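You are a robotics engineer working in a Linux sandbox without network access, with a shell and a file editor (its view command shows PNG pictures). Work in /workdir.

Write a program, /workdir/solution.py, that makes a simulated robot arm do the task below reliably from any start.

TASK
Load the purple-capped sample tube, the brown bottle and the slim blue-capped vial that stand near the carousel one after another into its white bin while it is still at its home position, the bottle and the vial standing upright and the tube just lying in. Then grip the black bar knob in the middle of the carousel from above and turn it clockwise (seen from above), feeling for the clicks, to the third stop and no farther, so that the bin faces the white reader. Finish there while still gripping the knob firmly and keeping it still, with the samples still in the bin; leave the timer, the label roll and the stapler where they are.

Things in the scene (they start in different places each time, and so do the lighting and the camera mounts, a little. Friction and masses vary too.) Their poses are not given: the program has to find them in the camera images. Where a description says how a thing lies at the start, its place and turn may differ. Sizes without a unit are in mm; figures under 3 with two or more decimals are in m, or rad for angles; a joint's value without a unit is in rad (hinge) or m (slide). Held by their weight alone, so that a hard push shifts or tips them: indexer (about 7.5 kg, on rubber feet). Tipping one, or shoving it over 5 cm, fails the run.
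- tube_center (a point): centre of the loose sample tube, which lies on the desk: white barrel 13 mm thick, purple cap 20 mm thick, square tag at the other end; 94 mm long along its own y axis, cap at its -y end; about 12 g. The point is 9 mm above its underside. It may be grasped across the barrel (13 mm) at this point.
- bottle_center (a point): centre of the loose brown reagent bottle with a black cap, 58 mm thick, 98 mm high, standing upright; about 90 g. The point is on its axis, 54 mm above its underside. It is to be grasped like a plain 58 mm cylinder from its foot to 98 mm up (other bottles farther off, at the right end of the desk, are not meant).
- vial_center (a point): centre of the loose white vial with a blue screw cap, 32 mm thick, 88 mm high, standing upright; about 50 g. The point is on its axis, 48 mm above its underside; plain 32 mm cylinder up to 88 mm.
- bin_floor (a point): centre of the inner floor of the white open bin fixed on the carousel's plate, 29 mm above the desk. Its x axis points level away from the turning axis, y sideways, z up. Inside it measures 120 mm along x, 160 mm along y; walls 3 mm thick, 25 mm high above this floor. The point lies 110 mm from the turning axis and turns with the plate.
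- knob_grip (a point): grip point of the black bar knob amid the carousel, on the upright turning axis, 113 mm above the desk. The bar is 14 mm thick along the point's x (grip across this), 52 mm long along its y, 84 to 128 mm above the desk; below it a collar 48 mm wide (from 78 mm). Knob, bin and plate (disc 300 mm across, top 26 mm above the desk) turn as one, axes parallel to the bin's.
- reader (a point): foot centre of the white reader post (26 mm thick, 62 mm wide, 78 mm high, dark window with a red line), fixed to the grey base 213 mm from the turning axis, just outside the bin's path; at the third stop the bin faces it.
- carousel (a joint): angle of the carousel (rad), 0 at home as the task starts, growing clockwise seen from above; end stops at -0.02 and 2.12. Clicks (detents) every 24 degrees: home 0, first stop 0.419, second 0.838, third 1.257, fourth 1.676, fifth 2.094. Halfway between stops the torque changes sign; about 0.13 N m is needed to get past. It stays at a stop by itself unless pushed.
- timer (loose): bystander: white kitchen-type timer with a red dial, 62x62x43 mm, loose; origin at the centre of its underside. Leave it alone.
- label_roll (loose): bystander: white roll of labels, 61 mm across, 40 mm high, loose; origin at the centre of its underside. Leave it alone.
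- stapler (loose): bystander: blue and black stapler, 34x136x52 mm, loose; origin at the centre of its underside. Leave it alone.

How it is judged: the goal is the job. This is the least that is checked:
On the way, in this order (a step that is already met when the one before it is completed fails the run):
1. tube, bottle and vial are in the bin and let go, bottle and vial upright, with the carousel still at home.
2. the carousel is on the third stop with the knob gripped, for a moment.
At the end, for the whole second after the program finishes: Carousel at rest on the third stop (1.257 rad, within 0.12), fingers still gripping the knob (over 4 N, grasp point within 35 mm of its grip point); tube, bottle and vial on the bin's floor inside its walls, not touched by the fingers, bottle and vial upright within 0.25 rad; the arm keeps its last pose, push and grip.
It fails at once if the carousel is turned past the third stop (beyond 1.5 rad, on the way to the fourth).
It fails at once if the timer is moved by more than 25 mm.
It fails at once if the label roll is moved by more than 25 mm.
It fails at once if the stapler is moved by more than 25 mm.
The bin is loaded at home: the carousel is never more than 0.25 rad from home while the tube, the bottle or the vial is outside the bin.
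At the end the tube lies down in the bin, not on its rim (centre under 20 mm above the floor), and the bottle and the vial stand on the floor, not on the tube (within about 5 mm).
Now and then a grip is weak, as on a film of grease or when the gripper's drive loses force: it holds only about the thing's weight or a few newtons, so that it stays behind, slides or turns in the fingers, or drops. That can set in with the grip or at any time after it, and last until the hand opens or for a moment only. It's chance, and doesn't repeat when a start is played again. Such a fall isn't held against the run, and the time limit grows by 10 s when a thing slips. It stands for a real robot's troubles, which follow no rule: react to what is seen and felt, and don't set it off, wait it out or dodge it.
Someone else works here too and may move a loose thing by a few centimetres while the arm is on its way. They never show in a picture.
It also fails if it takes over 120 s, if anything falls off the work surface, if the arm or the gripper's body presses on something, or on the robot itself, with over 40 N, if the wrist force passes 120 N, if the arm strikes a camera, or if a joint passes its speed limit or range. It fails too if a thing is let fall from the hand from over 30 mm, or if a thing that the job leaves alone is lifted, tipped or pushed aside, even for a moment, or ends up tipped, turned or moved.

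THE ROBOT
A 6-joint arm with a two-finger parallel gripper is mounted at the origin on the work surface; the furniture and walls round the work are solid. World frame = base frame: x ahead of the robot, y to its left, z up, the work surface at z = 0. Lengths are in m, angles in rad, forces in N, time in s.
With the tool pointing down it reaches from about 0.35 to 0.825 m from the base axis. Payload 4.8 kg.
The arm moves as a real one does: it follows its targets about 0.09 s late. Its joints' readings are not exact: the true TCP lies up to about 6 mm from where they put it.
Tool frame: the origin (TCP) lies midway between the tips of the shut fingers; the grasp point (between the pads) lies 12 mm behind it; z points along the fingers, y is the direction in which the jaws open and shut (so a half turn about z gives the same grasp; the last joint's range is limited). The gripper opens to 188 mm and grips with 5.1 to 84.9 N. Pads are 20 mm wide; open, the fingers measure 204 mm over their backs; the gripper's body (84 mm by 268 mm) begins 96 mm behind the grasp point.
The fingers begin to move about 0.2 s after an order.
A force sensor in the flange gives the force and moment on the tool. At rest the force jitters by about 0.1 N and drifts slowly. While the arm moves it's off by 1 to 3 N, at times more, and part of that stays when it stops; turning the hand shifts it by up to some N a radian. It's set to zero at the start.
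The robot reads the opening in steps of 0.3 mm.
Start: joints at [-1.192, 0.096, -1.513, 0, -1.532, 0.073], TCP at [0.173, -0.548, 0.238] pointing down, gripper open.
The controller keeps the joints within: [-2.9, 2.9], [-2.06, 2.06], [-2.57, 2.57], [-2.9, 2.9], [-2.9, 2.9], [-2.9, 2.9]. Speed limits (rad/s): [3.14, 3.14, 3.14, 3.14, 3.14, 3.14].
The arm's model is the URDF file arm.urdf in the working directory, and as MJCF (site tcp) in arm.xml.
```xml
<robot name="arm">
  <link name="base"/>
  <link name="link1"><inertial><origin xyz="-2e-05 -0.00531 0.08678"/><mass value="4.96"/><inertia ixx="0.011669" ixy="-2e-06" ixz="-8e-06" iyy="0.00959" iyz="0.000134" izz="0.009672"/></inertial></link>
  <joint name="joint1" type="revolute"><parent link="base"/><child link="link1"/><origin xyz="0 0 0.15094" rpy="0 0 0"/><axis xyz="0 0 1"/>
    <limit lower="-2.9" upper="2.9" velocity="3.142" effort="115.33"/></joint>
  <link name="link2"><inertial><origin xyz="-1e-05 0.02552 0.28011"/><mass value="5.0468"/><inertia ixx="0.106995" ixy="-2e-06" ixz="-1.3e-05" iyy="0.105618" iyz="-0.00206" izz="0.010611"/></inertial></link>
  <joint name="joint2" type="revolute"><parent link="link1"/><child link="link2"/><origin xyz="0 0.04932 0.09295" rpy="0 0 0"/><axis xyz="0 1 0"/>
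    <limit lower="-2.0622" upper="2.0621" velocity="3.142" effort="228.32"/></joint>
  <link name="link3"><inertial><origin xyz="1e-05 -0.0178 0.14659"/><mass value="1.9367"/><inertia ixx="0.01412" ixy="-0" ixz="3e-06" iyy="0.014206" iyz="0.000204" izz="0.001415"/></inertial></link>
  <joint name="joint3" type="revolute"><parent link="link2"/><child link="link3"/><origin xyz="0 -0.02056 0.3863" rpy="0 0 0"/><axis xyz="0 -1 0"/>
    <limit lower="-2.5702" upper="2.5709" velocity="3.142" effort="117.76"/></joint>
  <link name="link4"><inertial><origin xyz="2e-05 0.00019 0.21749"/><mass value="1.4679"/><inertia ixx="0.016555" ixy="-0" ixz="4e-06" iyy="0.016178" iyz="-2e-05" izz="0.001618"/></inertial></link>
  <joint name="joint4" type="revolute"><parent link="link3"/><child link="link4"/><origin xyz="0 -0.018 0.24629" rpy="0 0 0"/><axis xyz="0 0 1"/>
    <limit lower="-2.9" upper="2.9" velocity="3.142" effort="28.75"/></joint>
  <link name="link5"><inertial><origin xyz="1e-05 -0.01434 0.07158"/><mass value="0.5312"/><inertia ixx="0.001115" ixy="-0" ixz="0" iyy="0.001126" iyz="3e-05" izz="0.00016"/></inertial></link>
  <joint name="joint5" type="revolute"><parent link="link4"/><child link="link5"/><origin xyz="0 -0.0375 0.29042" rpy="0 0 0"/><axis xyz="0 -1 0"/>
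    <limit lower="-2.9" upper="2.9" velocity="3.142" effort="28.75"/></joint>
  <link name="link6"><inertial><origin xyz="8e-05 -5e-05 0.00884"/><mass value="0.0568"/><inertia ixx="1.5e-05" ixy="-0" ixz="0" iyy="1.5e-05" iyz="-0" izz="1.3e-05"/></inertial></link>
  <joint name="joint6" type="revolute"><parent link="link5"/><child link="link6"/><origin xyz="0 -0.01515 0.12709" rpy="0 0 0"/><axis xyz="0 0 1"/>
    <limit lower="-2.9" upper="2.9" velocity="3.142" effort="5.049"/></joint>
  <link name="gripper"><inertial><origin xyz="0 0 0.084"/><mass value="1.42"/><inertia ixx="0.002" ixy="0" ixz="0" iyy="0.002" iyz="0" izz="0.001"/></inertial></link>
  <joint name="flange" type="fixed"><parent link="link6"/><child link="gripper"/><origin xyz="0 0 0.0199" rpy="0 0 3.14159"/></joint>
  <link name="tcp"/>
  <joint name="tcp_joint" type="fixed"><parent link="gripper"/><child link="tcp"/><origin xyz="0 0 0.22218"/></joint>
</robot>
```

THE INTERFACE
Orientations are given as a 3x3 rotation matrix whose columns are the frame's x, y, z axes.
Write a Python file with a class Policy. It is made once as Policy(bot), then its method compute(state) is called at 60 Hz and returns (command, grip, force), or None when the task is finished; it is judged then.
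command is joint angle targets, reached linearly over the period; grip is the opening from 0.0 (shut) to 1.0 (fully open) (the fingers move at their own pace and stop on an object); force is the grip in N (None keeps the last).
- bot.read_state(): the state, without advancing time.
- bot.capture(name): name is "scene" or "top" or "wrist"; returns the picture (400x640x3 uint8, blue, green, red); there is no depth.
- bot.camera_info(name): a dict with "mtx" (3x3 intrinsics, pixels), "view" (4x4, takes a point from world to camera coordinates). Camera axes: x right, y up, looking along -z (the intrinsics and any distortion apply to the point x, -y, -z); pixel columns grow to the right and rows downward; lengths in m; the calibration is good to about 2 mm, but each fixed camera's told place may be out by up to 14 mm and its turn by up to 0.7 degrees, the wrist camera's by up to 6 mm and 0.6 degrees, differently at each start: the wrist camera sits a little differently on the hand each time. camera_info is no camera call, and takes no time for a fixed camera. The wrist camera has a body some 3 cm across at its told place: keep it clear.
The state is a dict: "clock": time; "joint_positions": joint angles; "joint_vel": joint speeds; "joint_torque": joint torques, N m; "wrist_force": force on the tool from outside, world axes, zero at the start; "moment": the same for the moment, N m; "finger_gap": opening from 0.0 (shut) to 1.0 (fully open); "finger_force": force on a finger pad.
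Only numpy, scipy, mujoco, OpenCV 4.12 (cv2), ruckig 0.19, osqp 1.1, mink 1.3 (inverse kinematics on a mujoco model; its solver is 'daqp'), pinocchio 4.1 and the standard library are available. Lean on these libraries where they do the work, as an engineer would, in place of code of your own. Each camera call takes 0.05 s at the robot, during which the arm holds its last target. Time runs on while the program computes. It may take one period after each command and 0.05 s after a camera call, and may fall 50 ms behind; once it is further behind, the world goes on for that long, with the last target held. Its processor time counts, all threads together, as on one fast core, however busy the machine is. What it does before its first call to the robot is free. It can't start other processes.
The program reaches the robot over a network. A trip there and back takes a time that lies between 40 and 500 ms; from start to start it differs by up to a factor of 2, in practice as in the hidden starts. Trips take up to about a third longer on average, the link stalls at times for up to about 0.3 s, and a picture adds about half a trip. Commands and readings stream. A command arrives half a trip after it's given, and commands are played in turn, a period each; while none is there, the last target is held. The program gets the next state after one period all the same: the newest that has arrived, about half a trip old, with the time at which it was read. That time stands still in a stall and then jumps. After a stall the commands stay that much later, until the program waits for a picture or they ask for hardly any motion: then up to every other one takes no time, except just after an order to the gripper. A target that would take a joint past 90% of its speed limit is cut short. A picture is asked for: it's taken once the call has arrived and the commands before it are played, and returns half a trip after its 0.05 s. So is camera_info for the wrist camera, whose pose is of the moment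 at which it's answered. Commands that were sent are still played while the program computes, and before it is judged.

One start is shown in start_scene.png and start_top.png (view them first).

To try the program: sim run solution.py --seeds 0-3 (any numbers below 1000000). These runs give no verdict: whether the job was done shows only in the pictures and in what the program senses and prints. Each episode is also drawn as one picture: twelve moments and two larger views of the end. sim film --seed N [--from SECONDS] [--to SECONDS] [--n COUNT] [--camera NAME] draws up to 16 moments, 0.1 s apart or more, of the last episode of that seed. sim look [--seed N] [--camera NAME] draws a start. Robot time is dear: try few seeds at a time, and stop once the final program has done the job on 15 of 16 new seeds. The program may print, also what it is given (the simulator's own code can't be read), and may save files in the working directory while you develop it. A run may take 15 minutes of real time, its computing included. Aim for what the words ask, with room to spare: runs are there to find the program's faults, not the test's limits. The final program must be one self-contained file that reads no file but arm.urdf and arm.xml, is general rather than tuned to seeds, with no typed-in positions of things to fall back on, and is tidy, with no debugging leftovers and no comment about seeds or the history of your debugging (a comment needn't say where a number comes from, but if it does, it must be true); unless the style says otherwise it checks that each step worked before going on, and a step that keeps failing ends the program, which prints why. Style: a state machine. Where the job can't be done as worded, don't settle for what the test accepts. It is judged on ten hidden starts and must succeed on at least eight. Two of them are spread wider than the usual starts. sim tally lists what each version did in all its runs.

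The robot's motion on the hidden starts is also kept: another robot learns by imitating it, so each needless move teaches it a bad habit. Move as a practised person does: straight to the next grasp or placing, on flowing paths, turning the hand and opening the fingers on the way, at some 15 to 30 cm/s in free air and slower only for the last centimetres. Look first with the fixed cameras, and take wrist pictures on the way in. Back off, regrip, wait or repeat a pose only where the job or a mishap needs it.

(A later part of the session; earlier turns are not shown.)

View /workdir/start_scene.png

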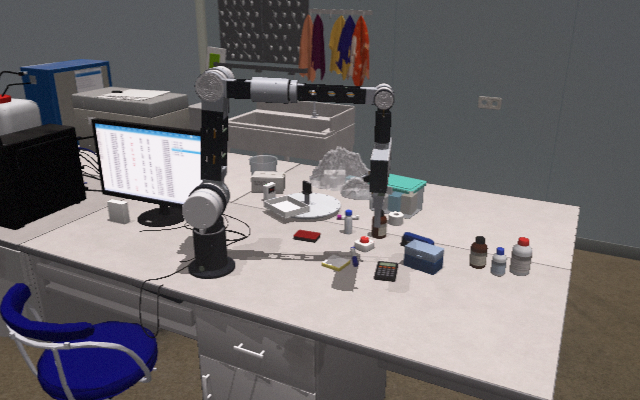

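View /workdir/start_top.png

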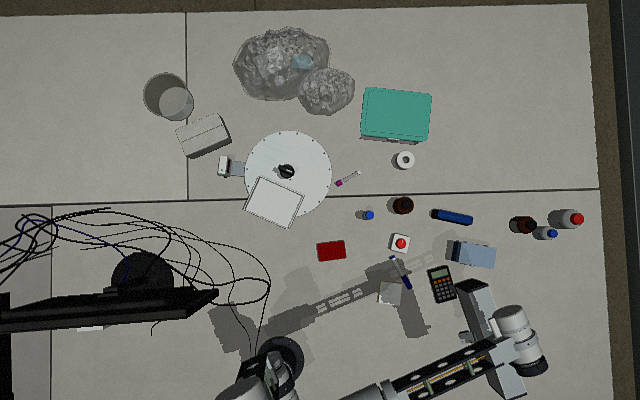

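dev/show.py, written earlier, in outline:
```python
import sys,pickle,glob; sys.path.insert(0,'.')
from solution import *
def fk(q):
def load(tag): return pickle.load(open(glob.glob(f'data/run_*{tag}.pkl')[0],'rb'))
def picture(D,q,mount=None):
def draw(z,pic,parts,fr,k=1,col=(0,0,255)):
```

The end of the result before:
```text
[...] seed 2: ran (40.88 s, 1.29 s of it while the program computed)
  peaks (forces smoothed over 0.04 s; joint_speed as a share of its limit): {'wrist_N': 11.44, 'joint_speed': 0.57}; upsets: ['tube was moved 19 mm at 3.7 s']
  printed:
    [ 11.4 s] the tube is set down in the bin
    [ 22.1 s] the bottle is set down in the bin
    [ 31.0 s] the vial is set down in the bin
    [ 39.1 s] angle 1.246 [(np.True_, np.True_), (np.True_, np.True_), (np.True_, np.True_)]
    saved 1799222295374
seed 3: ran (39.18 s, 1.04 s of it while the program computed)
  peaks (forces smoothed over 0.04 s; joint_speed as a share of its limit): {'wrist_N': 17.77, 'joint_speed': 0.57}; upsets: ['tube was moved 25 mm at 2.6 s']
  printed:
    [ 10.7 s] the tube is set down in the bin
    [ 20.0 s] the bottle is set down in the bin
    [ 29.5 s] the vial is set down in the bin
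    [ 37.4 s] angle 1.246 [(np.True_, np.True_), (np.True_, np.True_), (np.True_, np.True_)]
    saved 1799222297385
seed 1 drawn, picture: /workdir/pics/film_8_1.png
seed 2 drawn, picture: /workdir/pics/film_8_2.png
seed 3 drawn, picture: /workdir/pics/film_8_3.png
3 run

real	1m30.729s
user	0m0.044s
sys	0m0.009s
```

```bash
cd /workdir; for t in 6720 7385 5374; do python3 dev/show.py $t; done; cat > dev/plot.py <<'E'
from show import *
ims=[]
for tag in sys.argv[1:]:
    D=load(tag);L=[l for l in D['log'] if l[3] in('grip_knob','turn','verify')]
    yaw=np.array([heading_of(fk(l[0]['joint_positions'])[:3,0]) for l in L]);Mz=np.array([l[0]['moment'][2] for l in L]);F=np.array([l[0]['wrist_force'] for l in L]);g=np.array([l[0]['finger_gap']*188 for l in L]);ff=np.array([l[0]['finger_force'] for l in L]);T=np.array([l[0]['joint_torque'][5] for l in L])
    i0=[l[3] for l in L].index('turn');a=yaw[i0]-yaw;im=np.full((400,1500,3),255,np.uint8)
    for k in range(7): cv2.line(im,(int(50+k*STOP/2*1000),0),(int(50+k*STOP/2*1000),400),(200,200,200) if k%2 else (90,90,90))
    for y in range(0,400,50): cv2.line(im,(0,y),(1500,y),(230,230,230))
    for v,c in[((Mz-Mz[i0])*500,(0,0,255)),((T-T[i0])*500,(200,0,200)),((F-F[i0])[:,0]*10,(255,0,0)),((F-F[i0])[:,1]*10,(0,160,0)),((ff-40)*5,(0,180,180))]:
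        cv2.polylines(im,[np.c_[50+a*1000,200-v][i0:].astype(np.int32)],False,c)
    print(tag,'F at grip',F[i0]-F[0],'gap',g[i0:].min(),g[i0:].max());ims.append(im)
cv2.imwrite('data/z2.png',np.vstack(ims))
E
python3 dev/plot.py 6720 5374 7385
```

View /workdir/data/z.png

View /workdir/data/z2.png

View /workdir/pics/film_8_2.png

```text
0.0:survey 1.2:choose 1.2:approach 3.1:sight 3.7:grasp 5.3:carry 7.5:check_bin 8.0:set_down 9.5:choose 9.5:approach 11.8:sight 12.4:grasp 13.9:carry 17.3:check_bin 17.9:set_down 19.9:choose 19.9:approach 22.1:sight 22.6:grasp 24.1:carry 26.6:check_bin 27.2:set_down 28.9:choose 28.9:approach_knob 30.7:sight_knob 31.2:grip_knob 32.9:turn 36.2:verify
3.7 sight desk -7.0 [645.6 -70.9] 156.2  t [ 445.6 -292.3    2. ] 0.59 b [ 495.3 -516.8   42. ] 0.00 v [ 591.3 -369.9   37. ] 0.25
8.0 check_bin desk -7.0 [648.4 -70.6] 156.6  t [525.5 -69.6 109.1] 0.13 b [ 495.3 -516.8   42. ] 0.00 v [ 591.3 -369.9   37. ] 0.00
12.4 sight desk -7.0 [648.4 -70.6] 156.6  t [528.  -71.8  31. ] 0.00 b [ 493.5 -519.4   42. ] 0.69 v [ 591.3 -369.9   37. ] 0.10
17.9 check_bin desk -7.0 [647.2 -73. ] 156.6  t [526.8 -74.3  31. ] 0.31 b [579.6   2.6 130.2] 0.22 v [ 591.3 -369.9   37. ] 0.00
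22.6 sight desk -7.0 [647.2 -73. ] 156.6  t [526.8 -74.3  31. ] 0.00 b [578.2  -0.7  71. ] 0.00 v [ 589.1 -369.6   37. ] 0.94
27.2 check_bin desk -7.0 [648.7 -72.2] 156.7  t [529.2 -71.2  31. ] 0.56 b [580.2  -0.2  71. ] 0.56 v [514.4 -23.7 125.8] 0.02
31.2 sight_knob desk -7.0 [645.7 -73.9] 156.5  t [526.7 -70.4  31. ] 0.42 b [579.4  -1.4  71. ] 0.40 v [510.1 -24.6  66. ] 0.79
0.0:survey 1.4:choose 1.4:approach 3.4:sight 3.9:grasp 5.8:carry 8.5:check_bin 9.1:set_down 10.7:choose 10.7:approach 12.7:sight 13.2:grasp 14.9:carry 17.7:check_bin 18.3:set_down 20.0:choose 20.0:approach 22.3:sight 22.9:grasp 24.4:carry 27.0:check_bin 27.6:set_down 29.5:choose 29.5:approach_knob 31.2:sight_knob 31.8:grip_knob 33.5:turn 36.8:verify
3.9 sight desk -7.0 [588.1  -9.4] 151.8  t [ 517.7 -348.     2. ] 0.62 b [ 653.2 -316.4   42. ] 0.00 v [ 392.2 -305.8   37. ] 0.00
9.1 check_bin desk -7.0 [592.4   3.9] 151.9  t [468.    0.9 109.7] 0.59 b [ 653.2 -316.4   42. ] 0.00 v [ 392.2 -305.8   37. ] 0.00
13.2 sight desk -7.0 [592.4   3.9] 151.9  t [472.3  12.4  31. ] 0.00 b [ 652.9 -303.8   42. ] 0.77 v [ 392.2 -305.8   37. ] 0.00
18.3 check_bin desk -7.0 [591.    0.4] 151.8  t [474.8  11.9  31. ] 0.53 b [529.7  82.4 130.8] 0.48 v [ 392.2 -305.8   37. ] 0.00
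22.9 sight desk -7.0 [591.    0.4] 151.8  t [474.8  11.9  31. ] 0.00 b [528.4  78.3  71. ] 0.00 v [ 391.4 -290.5   37. ] 0.81
27.6 check_bin desk -7.0 [592.6   2.1] 151.7  t [475.6  11.7  31. ] 0.44 b [532.1  79.   71. ] 0.57 v [463.6  60.  125. ] 0.00
31.8 sight_knob desk -7.0 [589.6   1. ] 151.7  t [472.8  14.1  31. ] 0.49 b [529.1  77.9  71. ] 0.61 v [457.8  62.   66. ] 0.72
0.0:survey 1.4:choose 1.4:approach 4.1:sight 4.7:grasp 6.7:carry 9.1:check_bin 9.8:set_down 11.4:choose 11.4:approach 13.8:sight 14.4:grasp 16.1:carry 19.5:check_bin 20.2:set_down 22.1:choose 22.1:approach 23.9:sight 24.5:grasp 26.3:carry 28.4:check_bin 29.0:set_down 31.0:choose 31.0:approach_knob 32.7:sight_knob 33.4:grip_knob 35.2:turn 38.6:verify
4.7 sight desk -7.0 [574.4 -55.5] 145.2  t [ 631.3 -237.     2. ] 0.58 b [ 488.3 -503.8   42. ] 0.00 v [ 467.6 -230.3   37. ] 0.00
9.8 check_bin desk -7.0 [560.1 -51.4] 145.8  t [456.3 -31.7 110.2] 0.51 b [ 488.3 -503.8   42. ] 0.00 v [ 467.6 -230.3   37. ] 0.00
14.4 sight desk -7.0 [560.1 -51.4] 145.8  t [441.6 -30.2  31. ] 0.00 b [ 474.9 -495.6   42. ] 0.77 v [ 467.6 -230.3   37. ] 0.00
20.2 check_bin desk -7.0 [561.8 -52.7] 145.7  t [441.6 -34.4  31. ] 0.47 b [506.3  32.7 130.2] 0.30 v [ 467.6 -230.3   37. ] 0.00
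24.5 sight desk -7.0 [561.8 -52.7] 145.7  t [441.6 -34.4  31. ] 0.00 b [507.8  31.3  71. ] 0.00 v [ 448.2 -220.9   37. ] 0.17
29.0 check_bin desk -7.0 [561.9 -52.4] 146.0  t [438.2 -32.6  31. ] 0.40 b [508.8  32.   71. ] 0.63 v [445.3  19.  125.2] 0.02
33.4 sight_knob desk -7.0 [559.2 -53.3] 145.5  t [437.3 -34.   31. ] 0.55 b [506.8  31.5  71. ] 0.70 v [434.4  21.5  66. ] 0.70
6720 F at grip [ 0.6 -0.1  0.8] gap 13.936139455782312 14.886330782312928
5374 F at grip [ 1.3 -1.7  0.7] gap 13.936139455782312 14.886330782312928
7385 F at grip [-3.  -0.8  0.7] gap 13.936139455782312 14.886330782312928
```

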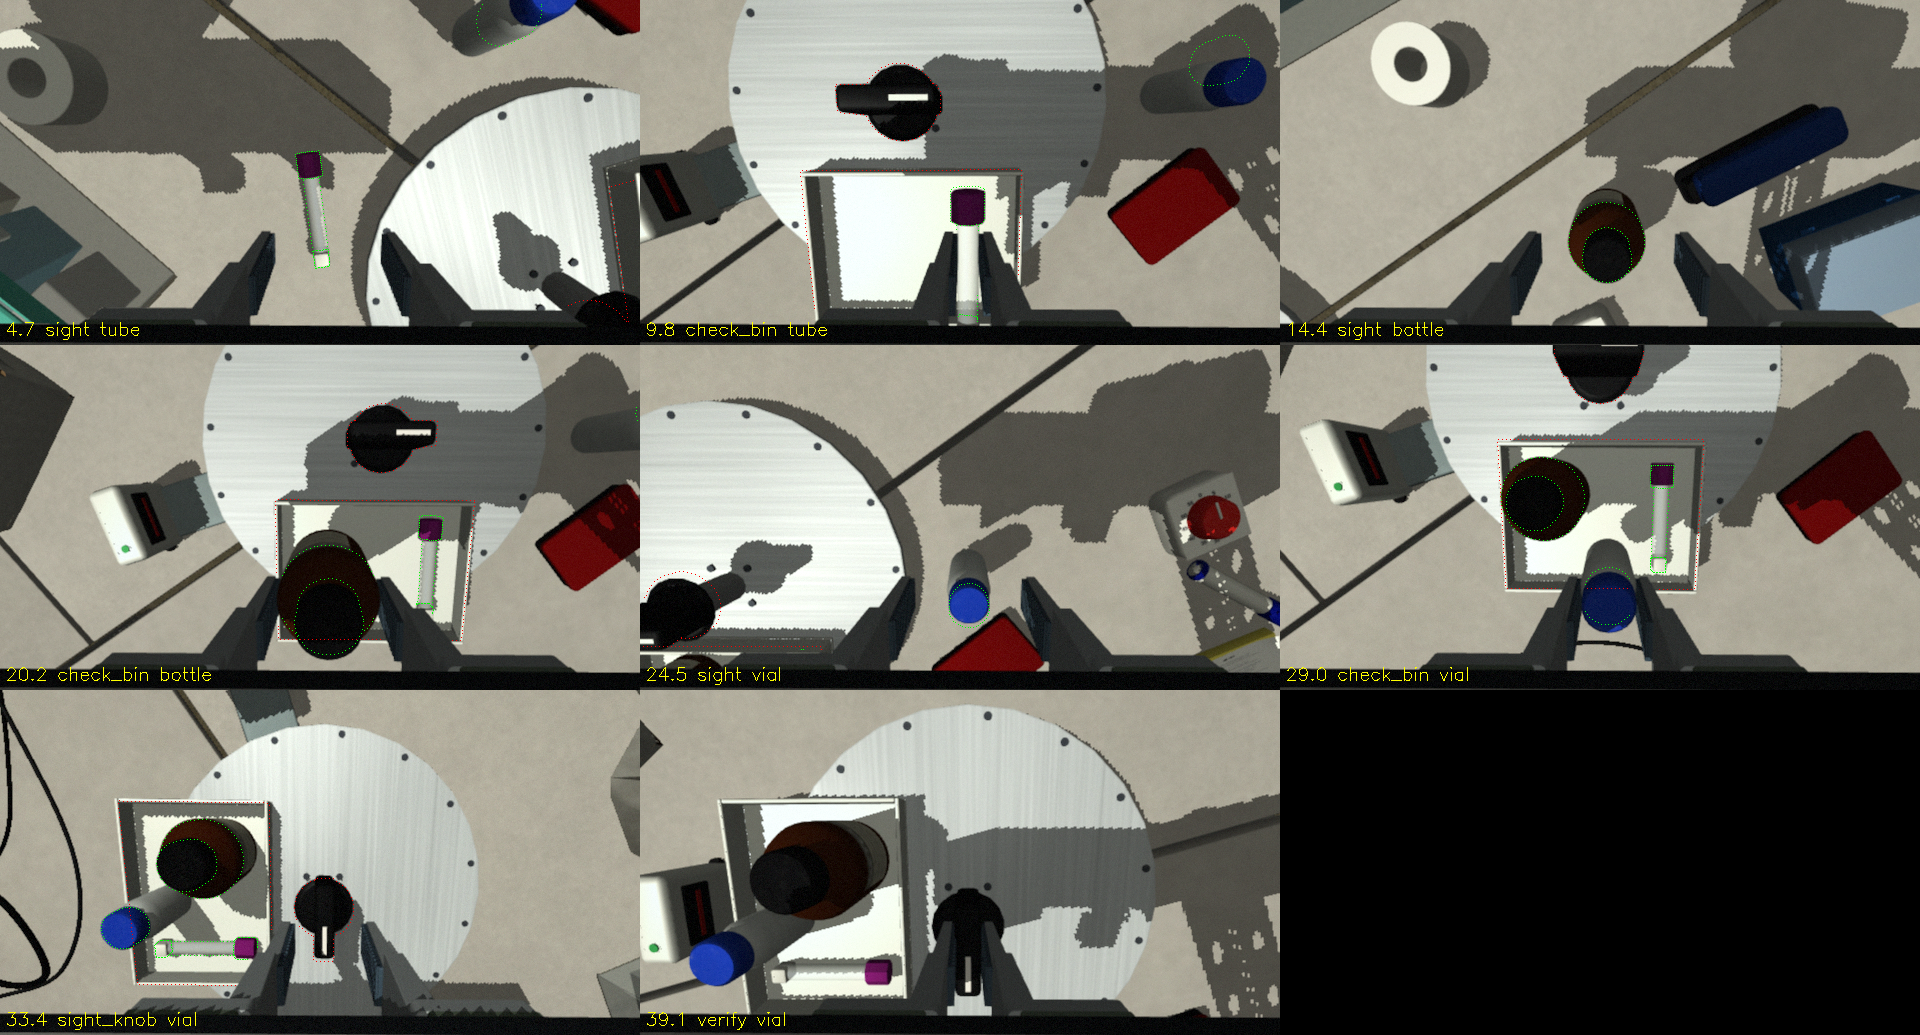

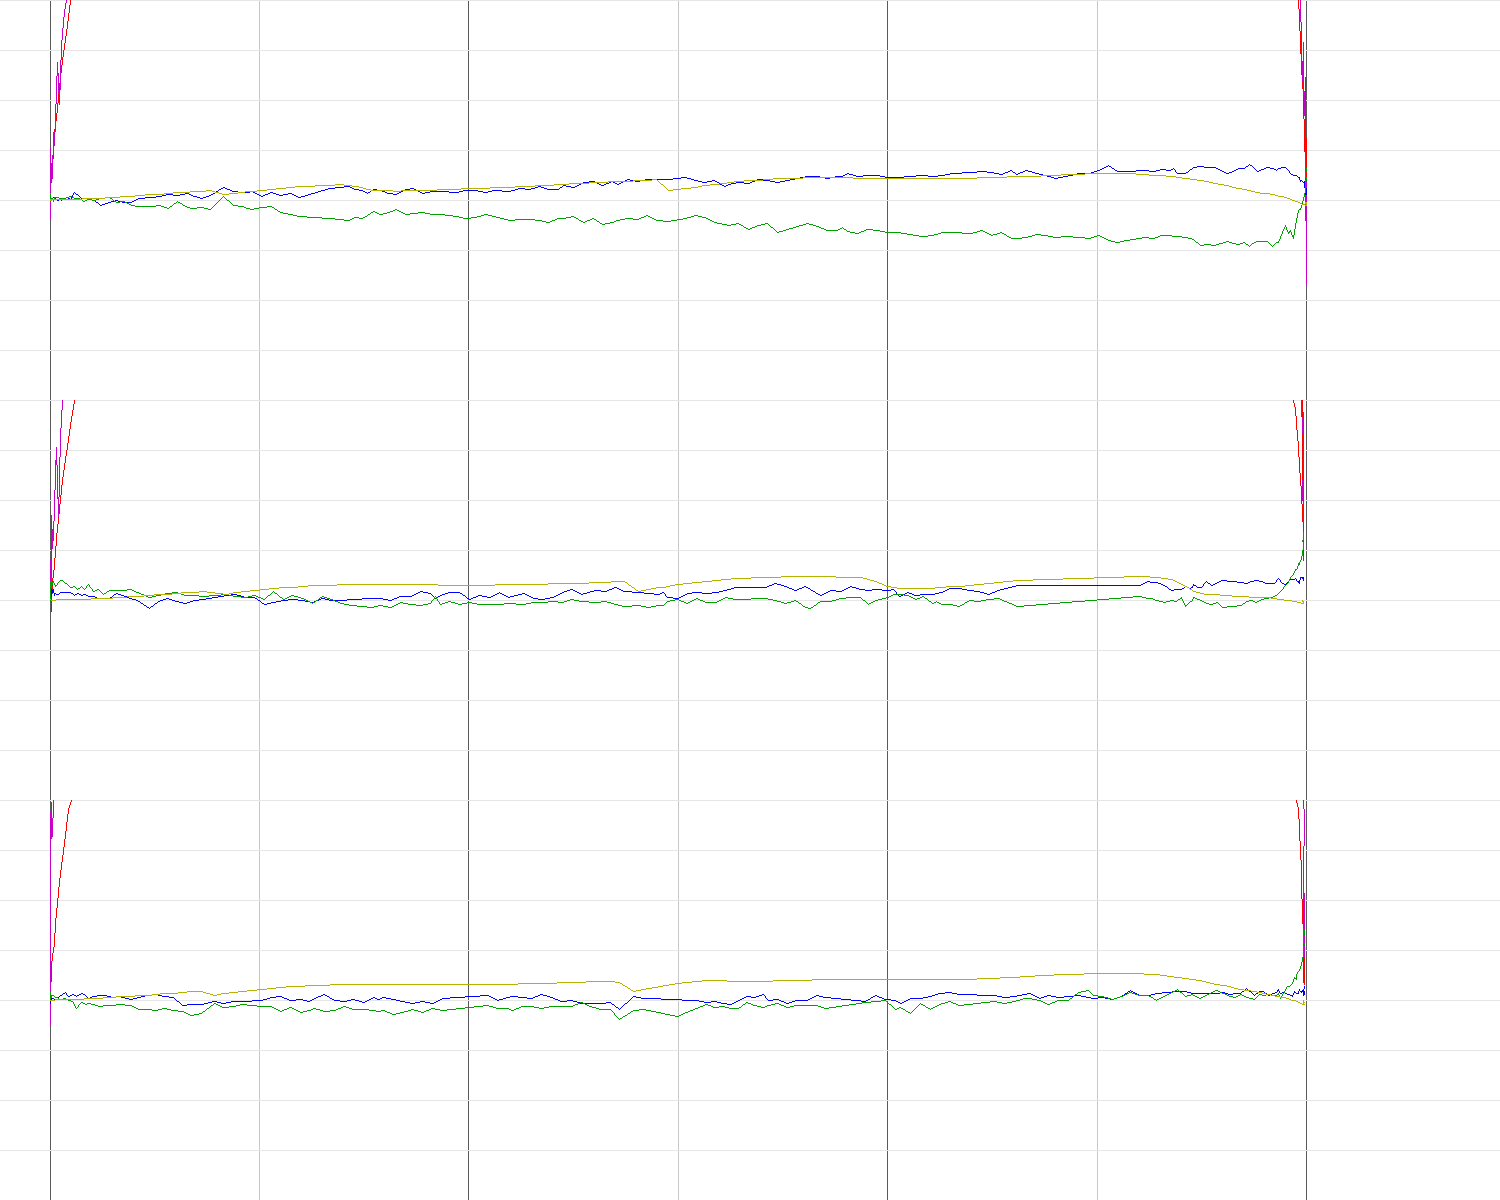

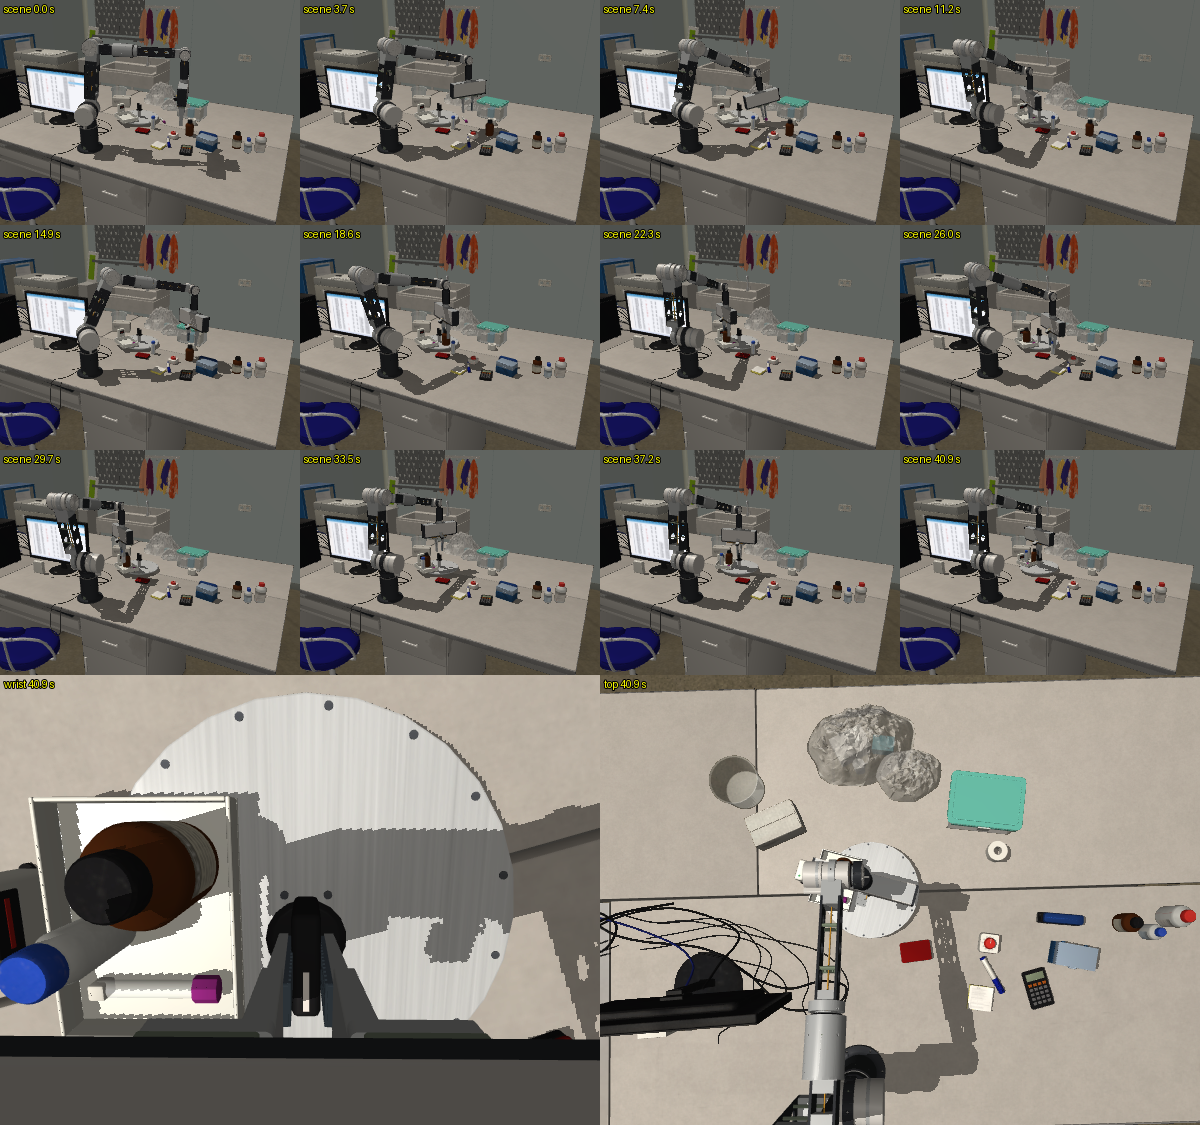

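```bash
cd /workdir; sed -i 's/(Mz-Mz\[i0\])\*500/(Mz-Mz[i0])*300-150/; s/(T-T\[i0\])\*500/(T-T[i0])*300-150/' dev/plot.py; python3 dev/plot.py 6720 5374 7385
cat > dev/touch.py <<'E'
from show import *
for tag in sys.argv[1:]:
    D=load(tag);ev=D['ev']+[(len(D['log']),0,'end',None)];s=''
    for e,n in zip(ev,ev[1:]):
        if e[2] in('grasp','set_down'):
            L=D['log'][e[0]:n[0]+18];z=np.array([fk(l[0]['joint_positions'])[2,3] for l in L])*1e3;f=np.array([l[0]['wrist_force'][2] for l in L]);f-=f[:4].mean();c=min(l[2][2] for l in L[:-18])*1e3
            k=np.argmax(f>3.5) if f.max()>3.5 else None
            s+=' | %s %s cmd %.1f touch %s F%.0f'%(e[3][0],e[2][0],c,'-' if k is None else '%.1f'%z[k],f.max())
    print(tag,s)
E
python3 dev/touch.py 5965 7773 6720 5374 7385
```

View /workdir/data/z2.png

```text
6720 F at grip [ 0.6 -0.1  0.8] gap 13.936139455782312 14.886330782312928
5374 F at grip [ 1.3 -1.7  0.7] gap 13.936139455782312 14.886330782312928
7385 F at grip [-3.  -0.8  0.7] gap 13.936139455782312 14.886330782312928
5965  | t g cmd -5.0 touch - F3 | t s cmd 26.8 touch 29.8 F10 | b g cmd 53.9 touch - F2 | b s cmd 80.8 touch 84.3 F11 | v g cmd 53.0 touch - F2 | v s cmd 81.4 touch 85.3 F10
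7773  | t g cmd -5.0 touch -3.7 F8 | t s cmd 23.5 touch 25.7 F14
6720  | t g cmd -5.0 touch 53.9 F9 | t s cmd 28.3 touch - F3 | b g cmd 50.0 touch - F3 | b s cmd 77.8 touch 79.9 F9 | v g cmd 50.0 touch - F2 | v s cmd 79.3 touch 82.6 F12
5374  | t g cmd -2.8 touch - F3 | t s cmd 29.4 touch 31.0 F9 | b g cmd 50.0 touch - F2 | b s cmd 78.6 touch 81.2 F10 | v g cmd 50.0 touch - F2 | v s cmd 78.5 touch 81.2 F12
7385  | t g cmd -5.0 touch -4.3 F7 | t s cmd 27.7 touch - F2 | b g cmd 50.0 touch - F3 | b s cmd 79.3 touch 84.7 F18 | v g cmd 50.0 touch - F1 | v s cmd 78.2 touch 80.3 F10
```

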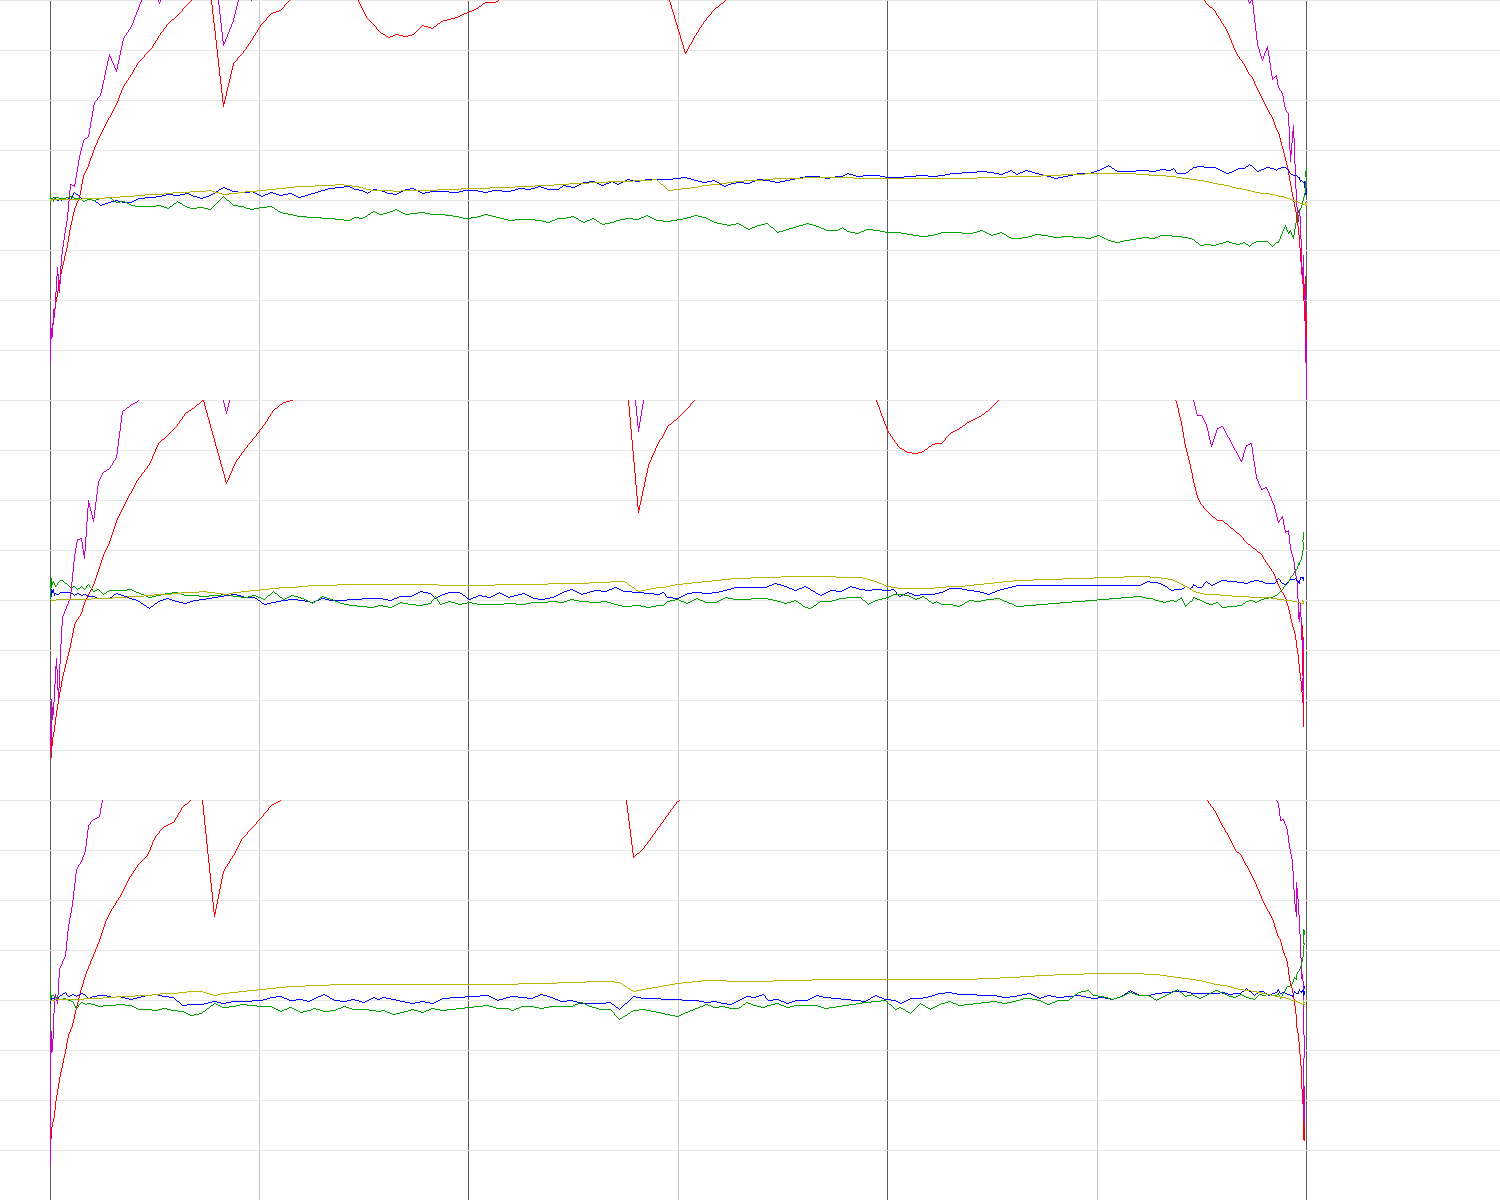

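```bash
cd /workdir; cat > dev/tq.py <<'E'
from show import *
D=load(sys.argv[1]);L=[l for l in D['log'] if l[3] in('turn','verify')];y0=None
for l in L[::3]:
    st=l[0];y=heading_of(fk(st['joint_positions'])[:3,0]);y0=y if y0 is None else y0
    print('%.2f a %.3f w %.2f Mz %.3f T %.2f gap %.1f ff %.1f'%(st['clock'],y0-y,st['joint_vel'][5],st['moment'][2],st['joint_torque'][5],st['finger_gap']*188,st['finger_force']))
E
python3 dev/tq.py 7385;  python3 dev/show.py 6720 3.7 5.4 3 | cut -c1-110
```

```text
33.49 a 0.000 w -0.02 Mz 0.013 T -0.16 gap 13.9 ff 40.0
33.52 a 0.000 w -0.00 Mz 0.026 T -0.15 gap 13.9 ff 40.0
33.58 a 0.000 w -0.00 Mz 0.017 T -0.19 gap 13.9 ff 40.0
33.60 a 0.000 w -0.00 Mz 0.022 T -0.21 gap 13.9 ff 40.0
33.64 a 0.000 w -0.00 Mz 0.014 T -0.20 gap 13.9 ff 40.0
33.69 a 0.000 w 0.00 Mz 0.020 T -0.12 gap 13.9 ff 40.0
33.78 a 0.000 w -0.00 Mz 0.026 T -0.16 gap 13.9 ff 40.0
33.83 a 0.000 w -0.00 Mz 0.022 T -0.07 gap 13.9 ff 40.0
33.88 a 0.000 w -0.00 Mz 0.013 T 0.12 gap 13.9 ff 40.0
33.92 a 0.001 w 0.02 Mz 0.039 T 0.20 gap 13.9 ff 40.0
33.96 a 0.002 w 0.05 Mz 0.081 T 0.16 gap 13.9 ff 40.0
34.01 a 0.006 w 0.10 Mz 0.167 T 0.36 gap 13.9 ff 40.0
34.08 a 0.015 w 0.19 Mz 0.341 T 0.49 gap 13.9 ff 40.1
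34.12 a 0.026 w 0.27 Mz 0.487 T 0.78 gap 13.9 ff 40.2
34.17 a 0.038 w 0.32 Mz 0.621 T 0.92 gap 13.9 ff 40.3
34.22 a 0.056 w 0.39 Mz 0.771 T 1.10 gap 13.9 ff 40.4
34.27 a 0.081 w 0.47 Mz 0.925 T 1.29 gap 13.9 ff 40.8
34.33 a 0.106 w 0.52 Mz 1.057 T 1.36 gap 13.9 ff 41.1
34.38 a 0.133 w 0.56 Mz 1.153 T 1.51 gap 13.9 ff 41.5
34.42 a 0.164 w 0.86 Mz 0.792 T 1.16 gap 14.3 ff 41.0
34.48 a 0.193 w 0.57 Mz 1.050 T 1.37 gap 14.3 ff 41.7
34.54 a 0.231 w 0.58 Mz 1.177 T 1.51 gap 14.3 ff 42.5
34.59 a 0.260 w 0.59 Mz 1.245 T 1.66 gap 14.3 ff 42.9
34.63 a 0.284 w 0.59 Mz 1.280 T 1.69 gap 14.3 ff 43.1
34.68 a 0.314 w 0.60 Mz 1.288 T 1.65 gap 14.3 ff 43.1
34.71 a 0.328 w 0.60 Mz 1.281 T 1.72 gap 14.3 ff 43.1
34.73 a 0.343 w 0.60 Mz 1.271 T 1.72 gap 14.3 ff 43.1
34.78 a 0.373 w 0.60 Mz 1.272 T 1.67 gap 14.3 ff 43.1
34.89 a 0.437 w 0.60 Mz 1.274 T 1.68 gap 14.3 ff 43.1
34.93 a 0.462 w 0.60 Mz 1.287 T 1.62 gap 14.3 ff 43.2
34.98 a 0.492 w 0.59 Mz 1.297 T 1.76 gap 14.3 ff 43.3
35.03 a 0.521 w 0.59 Mz 1.329 T 1.81 gap 14.6 ff 43.5
35.05 a 0.531 w 0.59 Mz 1.335 T 1.73 gap 14.6 ff 43.6
35.08 a 0.550 w 0.60 Mz 1.347 T 1.85 gap 14.6 ff 43.7
35.13 a 0.583 w 0.55 Mz 0.988 T 1.29 gap 14.6 ff 41.8
35.23 a 0.637 w 0.58 Mz 1.199 T 1.62 gap 14.9 ff 43.5
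35.27 a 0.665 w 0.49 Mz 1.241 T 1.58 gap 14.9 ff 43.9
35.33 a 0.688 w 0.49 Mz 1.219 T 1.62 gap 14.9 ff 43.7
35.38 a 0.714 w 0.54 Mz 1.227 T 1.69 gap 14.9 ff 43.7
35.38 a 0.718 w 0.55 Mz 1.241 T 1.60 gap 14.9 ff 43.8
35.43 a 0.747 w 0.58 Mz 1.262 T 1.62 gap 14.9 ff 43.9
35.48 a 0.776 w 0.59 Mz 1.258 T 1.70 gap 14.9 ff 44.0
35.58 a 0.835 w 0.60 Mz 1.264 T 1.70 gap 14.9 ff 44.0
35.60 a 0.845 w 0.60 Mz 1.259 T 1.74 gap 14.9 ff 44.0
35.64 a 0.870 w 0.60 Mz 1.258 T 1.64 gap 14.9 ff 44.0
35.69 a 0.900 w 0.60 Mz 1.276 T 1.62 gap 14.9 ff 44.1
35.78 a 0.954 w 0.59 Mz 1.321 T 1.68 gap 14.9 ff 44.5
35.83 a 0.979 w 0.59 Mz 1.338 T 1.87 gap 14.9 ff 44.7
35.86 a 0.999 w 0.59 Mz 1.368 T 1.87 gap 14.9 ff 44.9
35.91 a 1.029 w 0.59 Mz 1.401 T 1.85 gap 14.9 ff 45.2
35.93 a 1.043 w 0.58 Mz 1.387 T 1.81 gap 14.9 ff 45.3
35.98 a 1.072 w 0.55 Mz 1.404 T 1.84 gap 14.9 ff 45.3
36.03 a 1.098 w 0.52 Mz 1.373 T 1.83 gap 14.9 ff 45.1
36.11 a 1.135 w 0.46 Mz 1.285 T 1.63 gap 14.9 ff 44.3
36.18 a 1.167 w 0.39 Mz 1.135 T 1.51 gap 14.9 ff 43.2
36.23 a 1.185 w 0.34 Mz 1.011 T 1.43 gap 14.6 ff 42.4
36.29 a 1.204 w 0.31 Mz 0.911 T 1.28 gap 14.6 ff 41.6
36.34 a 1.218 w 0.25 Mz 0.808 T 1.15 gap 14.6 ff 41.1
36.38 a 1.229 w 0.21 Mz 0.722 T 1.00 gap 14.3 ff 40.7
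36.38 a 1.229 w 0.21 Mz 0.722 T 1.00 gap 14.3 ff 40.7
36.42 a 1.237 w 0.16 Mz 0.639 T 0.91 gap 14.3 ff 40.2
36.48 a 1.244 w 0.10 Mz 0.508 T 0.68 gap 14.3 ff 39.8
36.50 a 1.247 w 0.08 Mz 0.428 T 0.73 gap 14.3 ff 39.6
36.55 a 1.250 w 0.04 Mz 0.311 T 0.54 gap 14.3 ff 39.4
36.60 a 1.252 w 0.02 Mz 0.195 T 0.42 gap 13.9 ff 39.2
36.67 a 1.254 w 0.01 Mz 0.083 T 0.23 gap 13.9 ff 39.1
36.75 a 1.253 w -0.05 Mz 0.188 T 0.08 gap 13.9 ff 39.6
36.80 a 1.254 w 0.00 Mz 0.097 T -0.02 gap 13.9 ff 39.5
36.83 a 1.254 w 0.00 Mz 0.054 T -0.07 gap 13.9 ff 39.5
36.88 a 1.253 w 0.07 Mz 0.207 T -0.05 gap 13.9 ff 39.8
3.74 grasp [ 434.3 -275.5   76. ] [ 435.  -274.6   76.4] F [0.2 0.3 0. ] M [-0.4  0.2  0.5] g 28.0 64.0 0.0
3.79 grasp [ 435.  -276.5   75.7] [ 434.9 -274.6   76.3] F [ 0.1  0.5 -0.2] M [-0.2 -0.6  0.5] g 28.0 64.0 0.0
3.84 grasp [ 436.4 -278.7   74.6] [ 434.9 -274.6   76.3] F [-0.   0.2 -0. ] M [ 1.6  1.2 -0. ] g 28.0 64.0 0.0
3.89 grasp [ 438.5 -281.7   71.8] [ 434.8 -274.5   76.2] F [ 0.1  0.2 -0. ] M [ 1.9 -0.5  0.4] g 28.0 64.0 0.0
3.95 grasp [ 440.8 -285.1   67. ] [ 434.8 -274.5   76.1] F [ 0.1  0.2 -0. ] M [-0.3  0.5 -1.1] g 28.0 64.0 0.0
4.00 grasp [ 442.9 -288.3   60.5] [ 434.8 -274.6   76.1] F [-0.   0.5  0.1] M [-0.3 -0.5  0.5] g 28.0 64.0 0.0
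4.03 grasp [ 444.5 -290.7   53. ] [ 434.7 -274.6   75.9] F [0.1 0.4 0.3] M [ 1.5 -1.7 -0.7] g 28.0 64.0 0.0
4.08 grasp [ 445.4 -292.    45.1] [ 434.3 -274.9   75. ] F [-0.1  0.5  0.9] M [ 2.4 -0.1 -0.9] g 28.0 64.0 0.0
4.14 grasp [ 445.6 -292.3   37.5] [ 433.4 -275.5   72.7] F [0.1 1.2 0.2] M [ 4.5 -1.2 -1.4] g 28.0 62.4 0.0
4.19 grasp [ 445.6 -292.3   30.5] [ 432.6 -276.9   70.7] F [-4.   2.   1.6] M [22.5 35.7  0.8] g 28.0 54.2 0.0
4.22 grasp [ 445.6 -292.3   24.2] [ 434.  -278.7   69.1] F [-1.3  0.2  0.9] M [4.6 7.6 0.3] g 28.0 49.1 0.0
4.27 grasp [ 445.6 -292.3   18.4] [ 437.8 -282.9   65. ] F [0.2 0.1 1.4] M [-0.7 -1.   0.2] g 28.0 37.7 0.0
4.34 grasp [ 445.6 -292.3   13.3] [ 442.4 -288.7   57.5] F [-0.4  0.1 -0.3] M [-0.4  3.4 -1. ] g 28.0 30.1 0.0
4.39 grasp [ 445.6 -292.3    8.9] [ 442.2 -290.6   53.9] F [-0.6 -0.2  3.4] M [-2.3  4.4  1.4] g 28.0 28.8 0.0
4.44 grasp [ 445.6 -292.3    5. ] [ 443.  -292.2   47.5] F [-0.2 -0.1 -0.6] M [ 1.   1.1 -0.5] g 28.0 28.2 0.0
4.49 grasp [ 445.6 -292.3    1.8] [ 444.7 -294.2   41.8] F [0.  0.4 1.3] M [-3.5  0.2 -0.8] g 28.0 28.2 0.0
4.54 grasp [ 445.6 -292.3   -0.8] [ 446.8 -296.    35.2] F [ 0.3 -0.1  0.8] M [-2.9 -1.3 -0.1] g 28.0 27.9 0.0
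4.59 grasp [ 445.6 -292.3   -2.8] [ 447.6 -296.8   28.4] F [ 0.1 -0.4  0.7] M [-1.9 -0.5  0.7] g 28.0 27.9 0.0
4.64 grasp [ 445.6 -292.3   -4.1] [ 446.6 -296.2   22.1] F [0.6 0.  0.3] M [1.  2.1 0. ] g 28.0 27.9 0.0
4.67 grasp [ 445.6 -292.3   -4.8] [ 446.  -295.9   18.1] F [ 0.1 -0.4 -0.6] M [ 0.2  1.1 -0.2] g 28.0 27.9 0.0
4.72 grasp [ 445.6 -292.3   -5. ] [ 445.4 -295.6   12.9] F [ 0.  -0.1  0.1] M [-0.3  1.4  0.3] g 28.0 27.9 0.0
4.79 grasp [ 445.6 -292.3   -5. ] [ 445.1 -295.3    7.1] F [-0.2  0.   0.2] M [-0.4  1.2 -0.1] g 0.0 27.9 0.0
4.84 grasp [ 445.6 -292.3   -5. ] [ 445.  -294.9    3.5] F [ 0.2 -0.1 -0. ] M [-2.   0.   0.3] g 0.0 27.9 0.0
4.88 grasp [ 445.6 -292.3   -5. ] [ 445.  -294.6    1.5] F [0.2 0.1 0.2] M [ 0.1 -0.5  0.2] g 0.0 27.9 0.0
4.92 grasp [ 445.6 -292.3   -5. ] [ 445.1 -294.2   -1. ] F [-0.3  0.  -0.4] M [ 0.2  1.8 -0.4] g 0.0 27.9 0.0
4.97 grasp [ 445.6 -292.3   -5. ] [ 445.2 -293.8   -2.8] F [-0.1 -0.3  0.1] M [ 0.4 -2.2 -0.3] g 0.0 27.9 0.0
5.03 grasp [ 445.6 -292.3   -5. ] [ 445.3 -293.6   -3.6] F [-0.7 -0.8  1.8] M [-8.6  8.9  1.2] g 0.0 27.9 0.0
5.08 grasp [ 445.6 -292.3   -5. ] [ 445.6 -293.4   -3.7] F [0.5 0.7 2.8] M [-7.2 10.5  0.2] g 0.0 27.9 0.7
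5.12 grasp [ 445.6 -292.3   -4.7] [ 445.7 -293.3   -3.7] F [-0.1 -0.8  4. ] M [-25.6  23.7   1.3] g 0.0 27.9 1
5.19 grasp [ 445.6 -292.3   -3.9] [ 445.6 -293.3   -3.7] F [-0.1 -0.1  7.2] M [-9.5  7.3 -1.2] g 0.0 27.9 3.6
5.24 grasp [ 445.6 -292.3   -3. ] [ 444.9 -293.5   -3.7] F [-1.7 -1.5  4. ] M [-46.7  26.5   0. ] g 0.0 26.3 1
5.29 grasp [ 445.6 -292.3   -2.7] [ 444.  -293.    -3.7] F [-2.5 -2.2  6.2] M [-37.6  12.5  -0.7] g 0.0 18.4 3
5.34 carry [ 445.6 -292.3   -2.7] [ 444.4 -292.5   -3.7] F [-1.1 -1.   4.9] M [-36.6  44.7  -1. ] g 0.0 12.7 1
5.38 carry [ 445.6 -292.3   -2.4] [ 444.4 -292.5   -3.7] F [-0.4  1.   5.8] M [26.   5.4 -0.1] g 0.0 12.7 13.8
```

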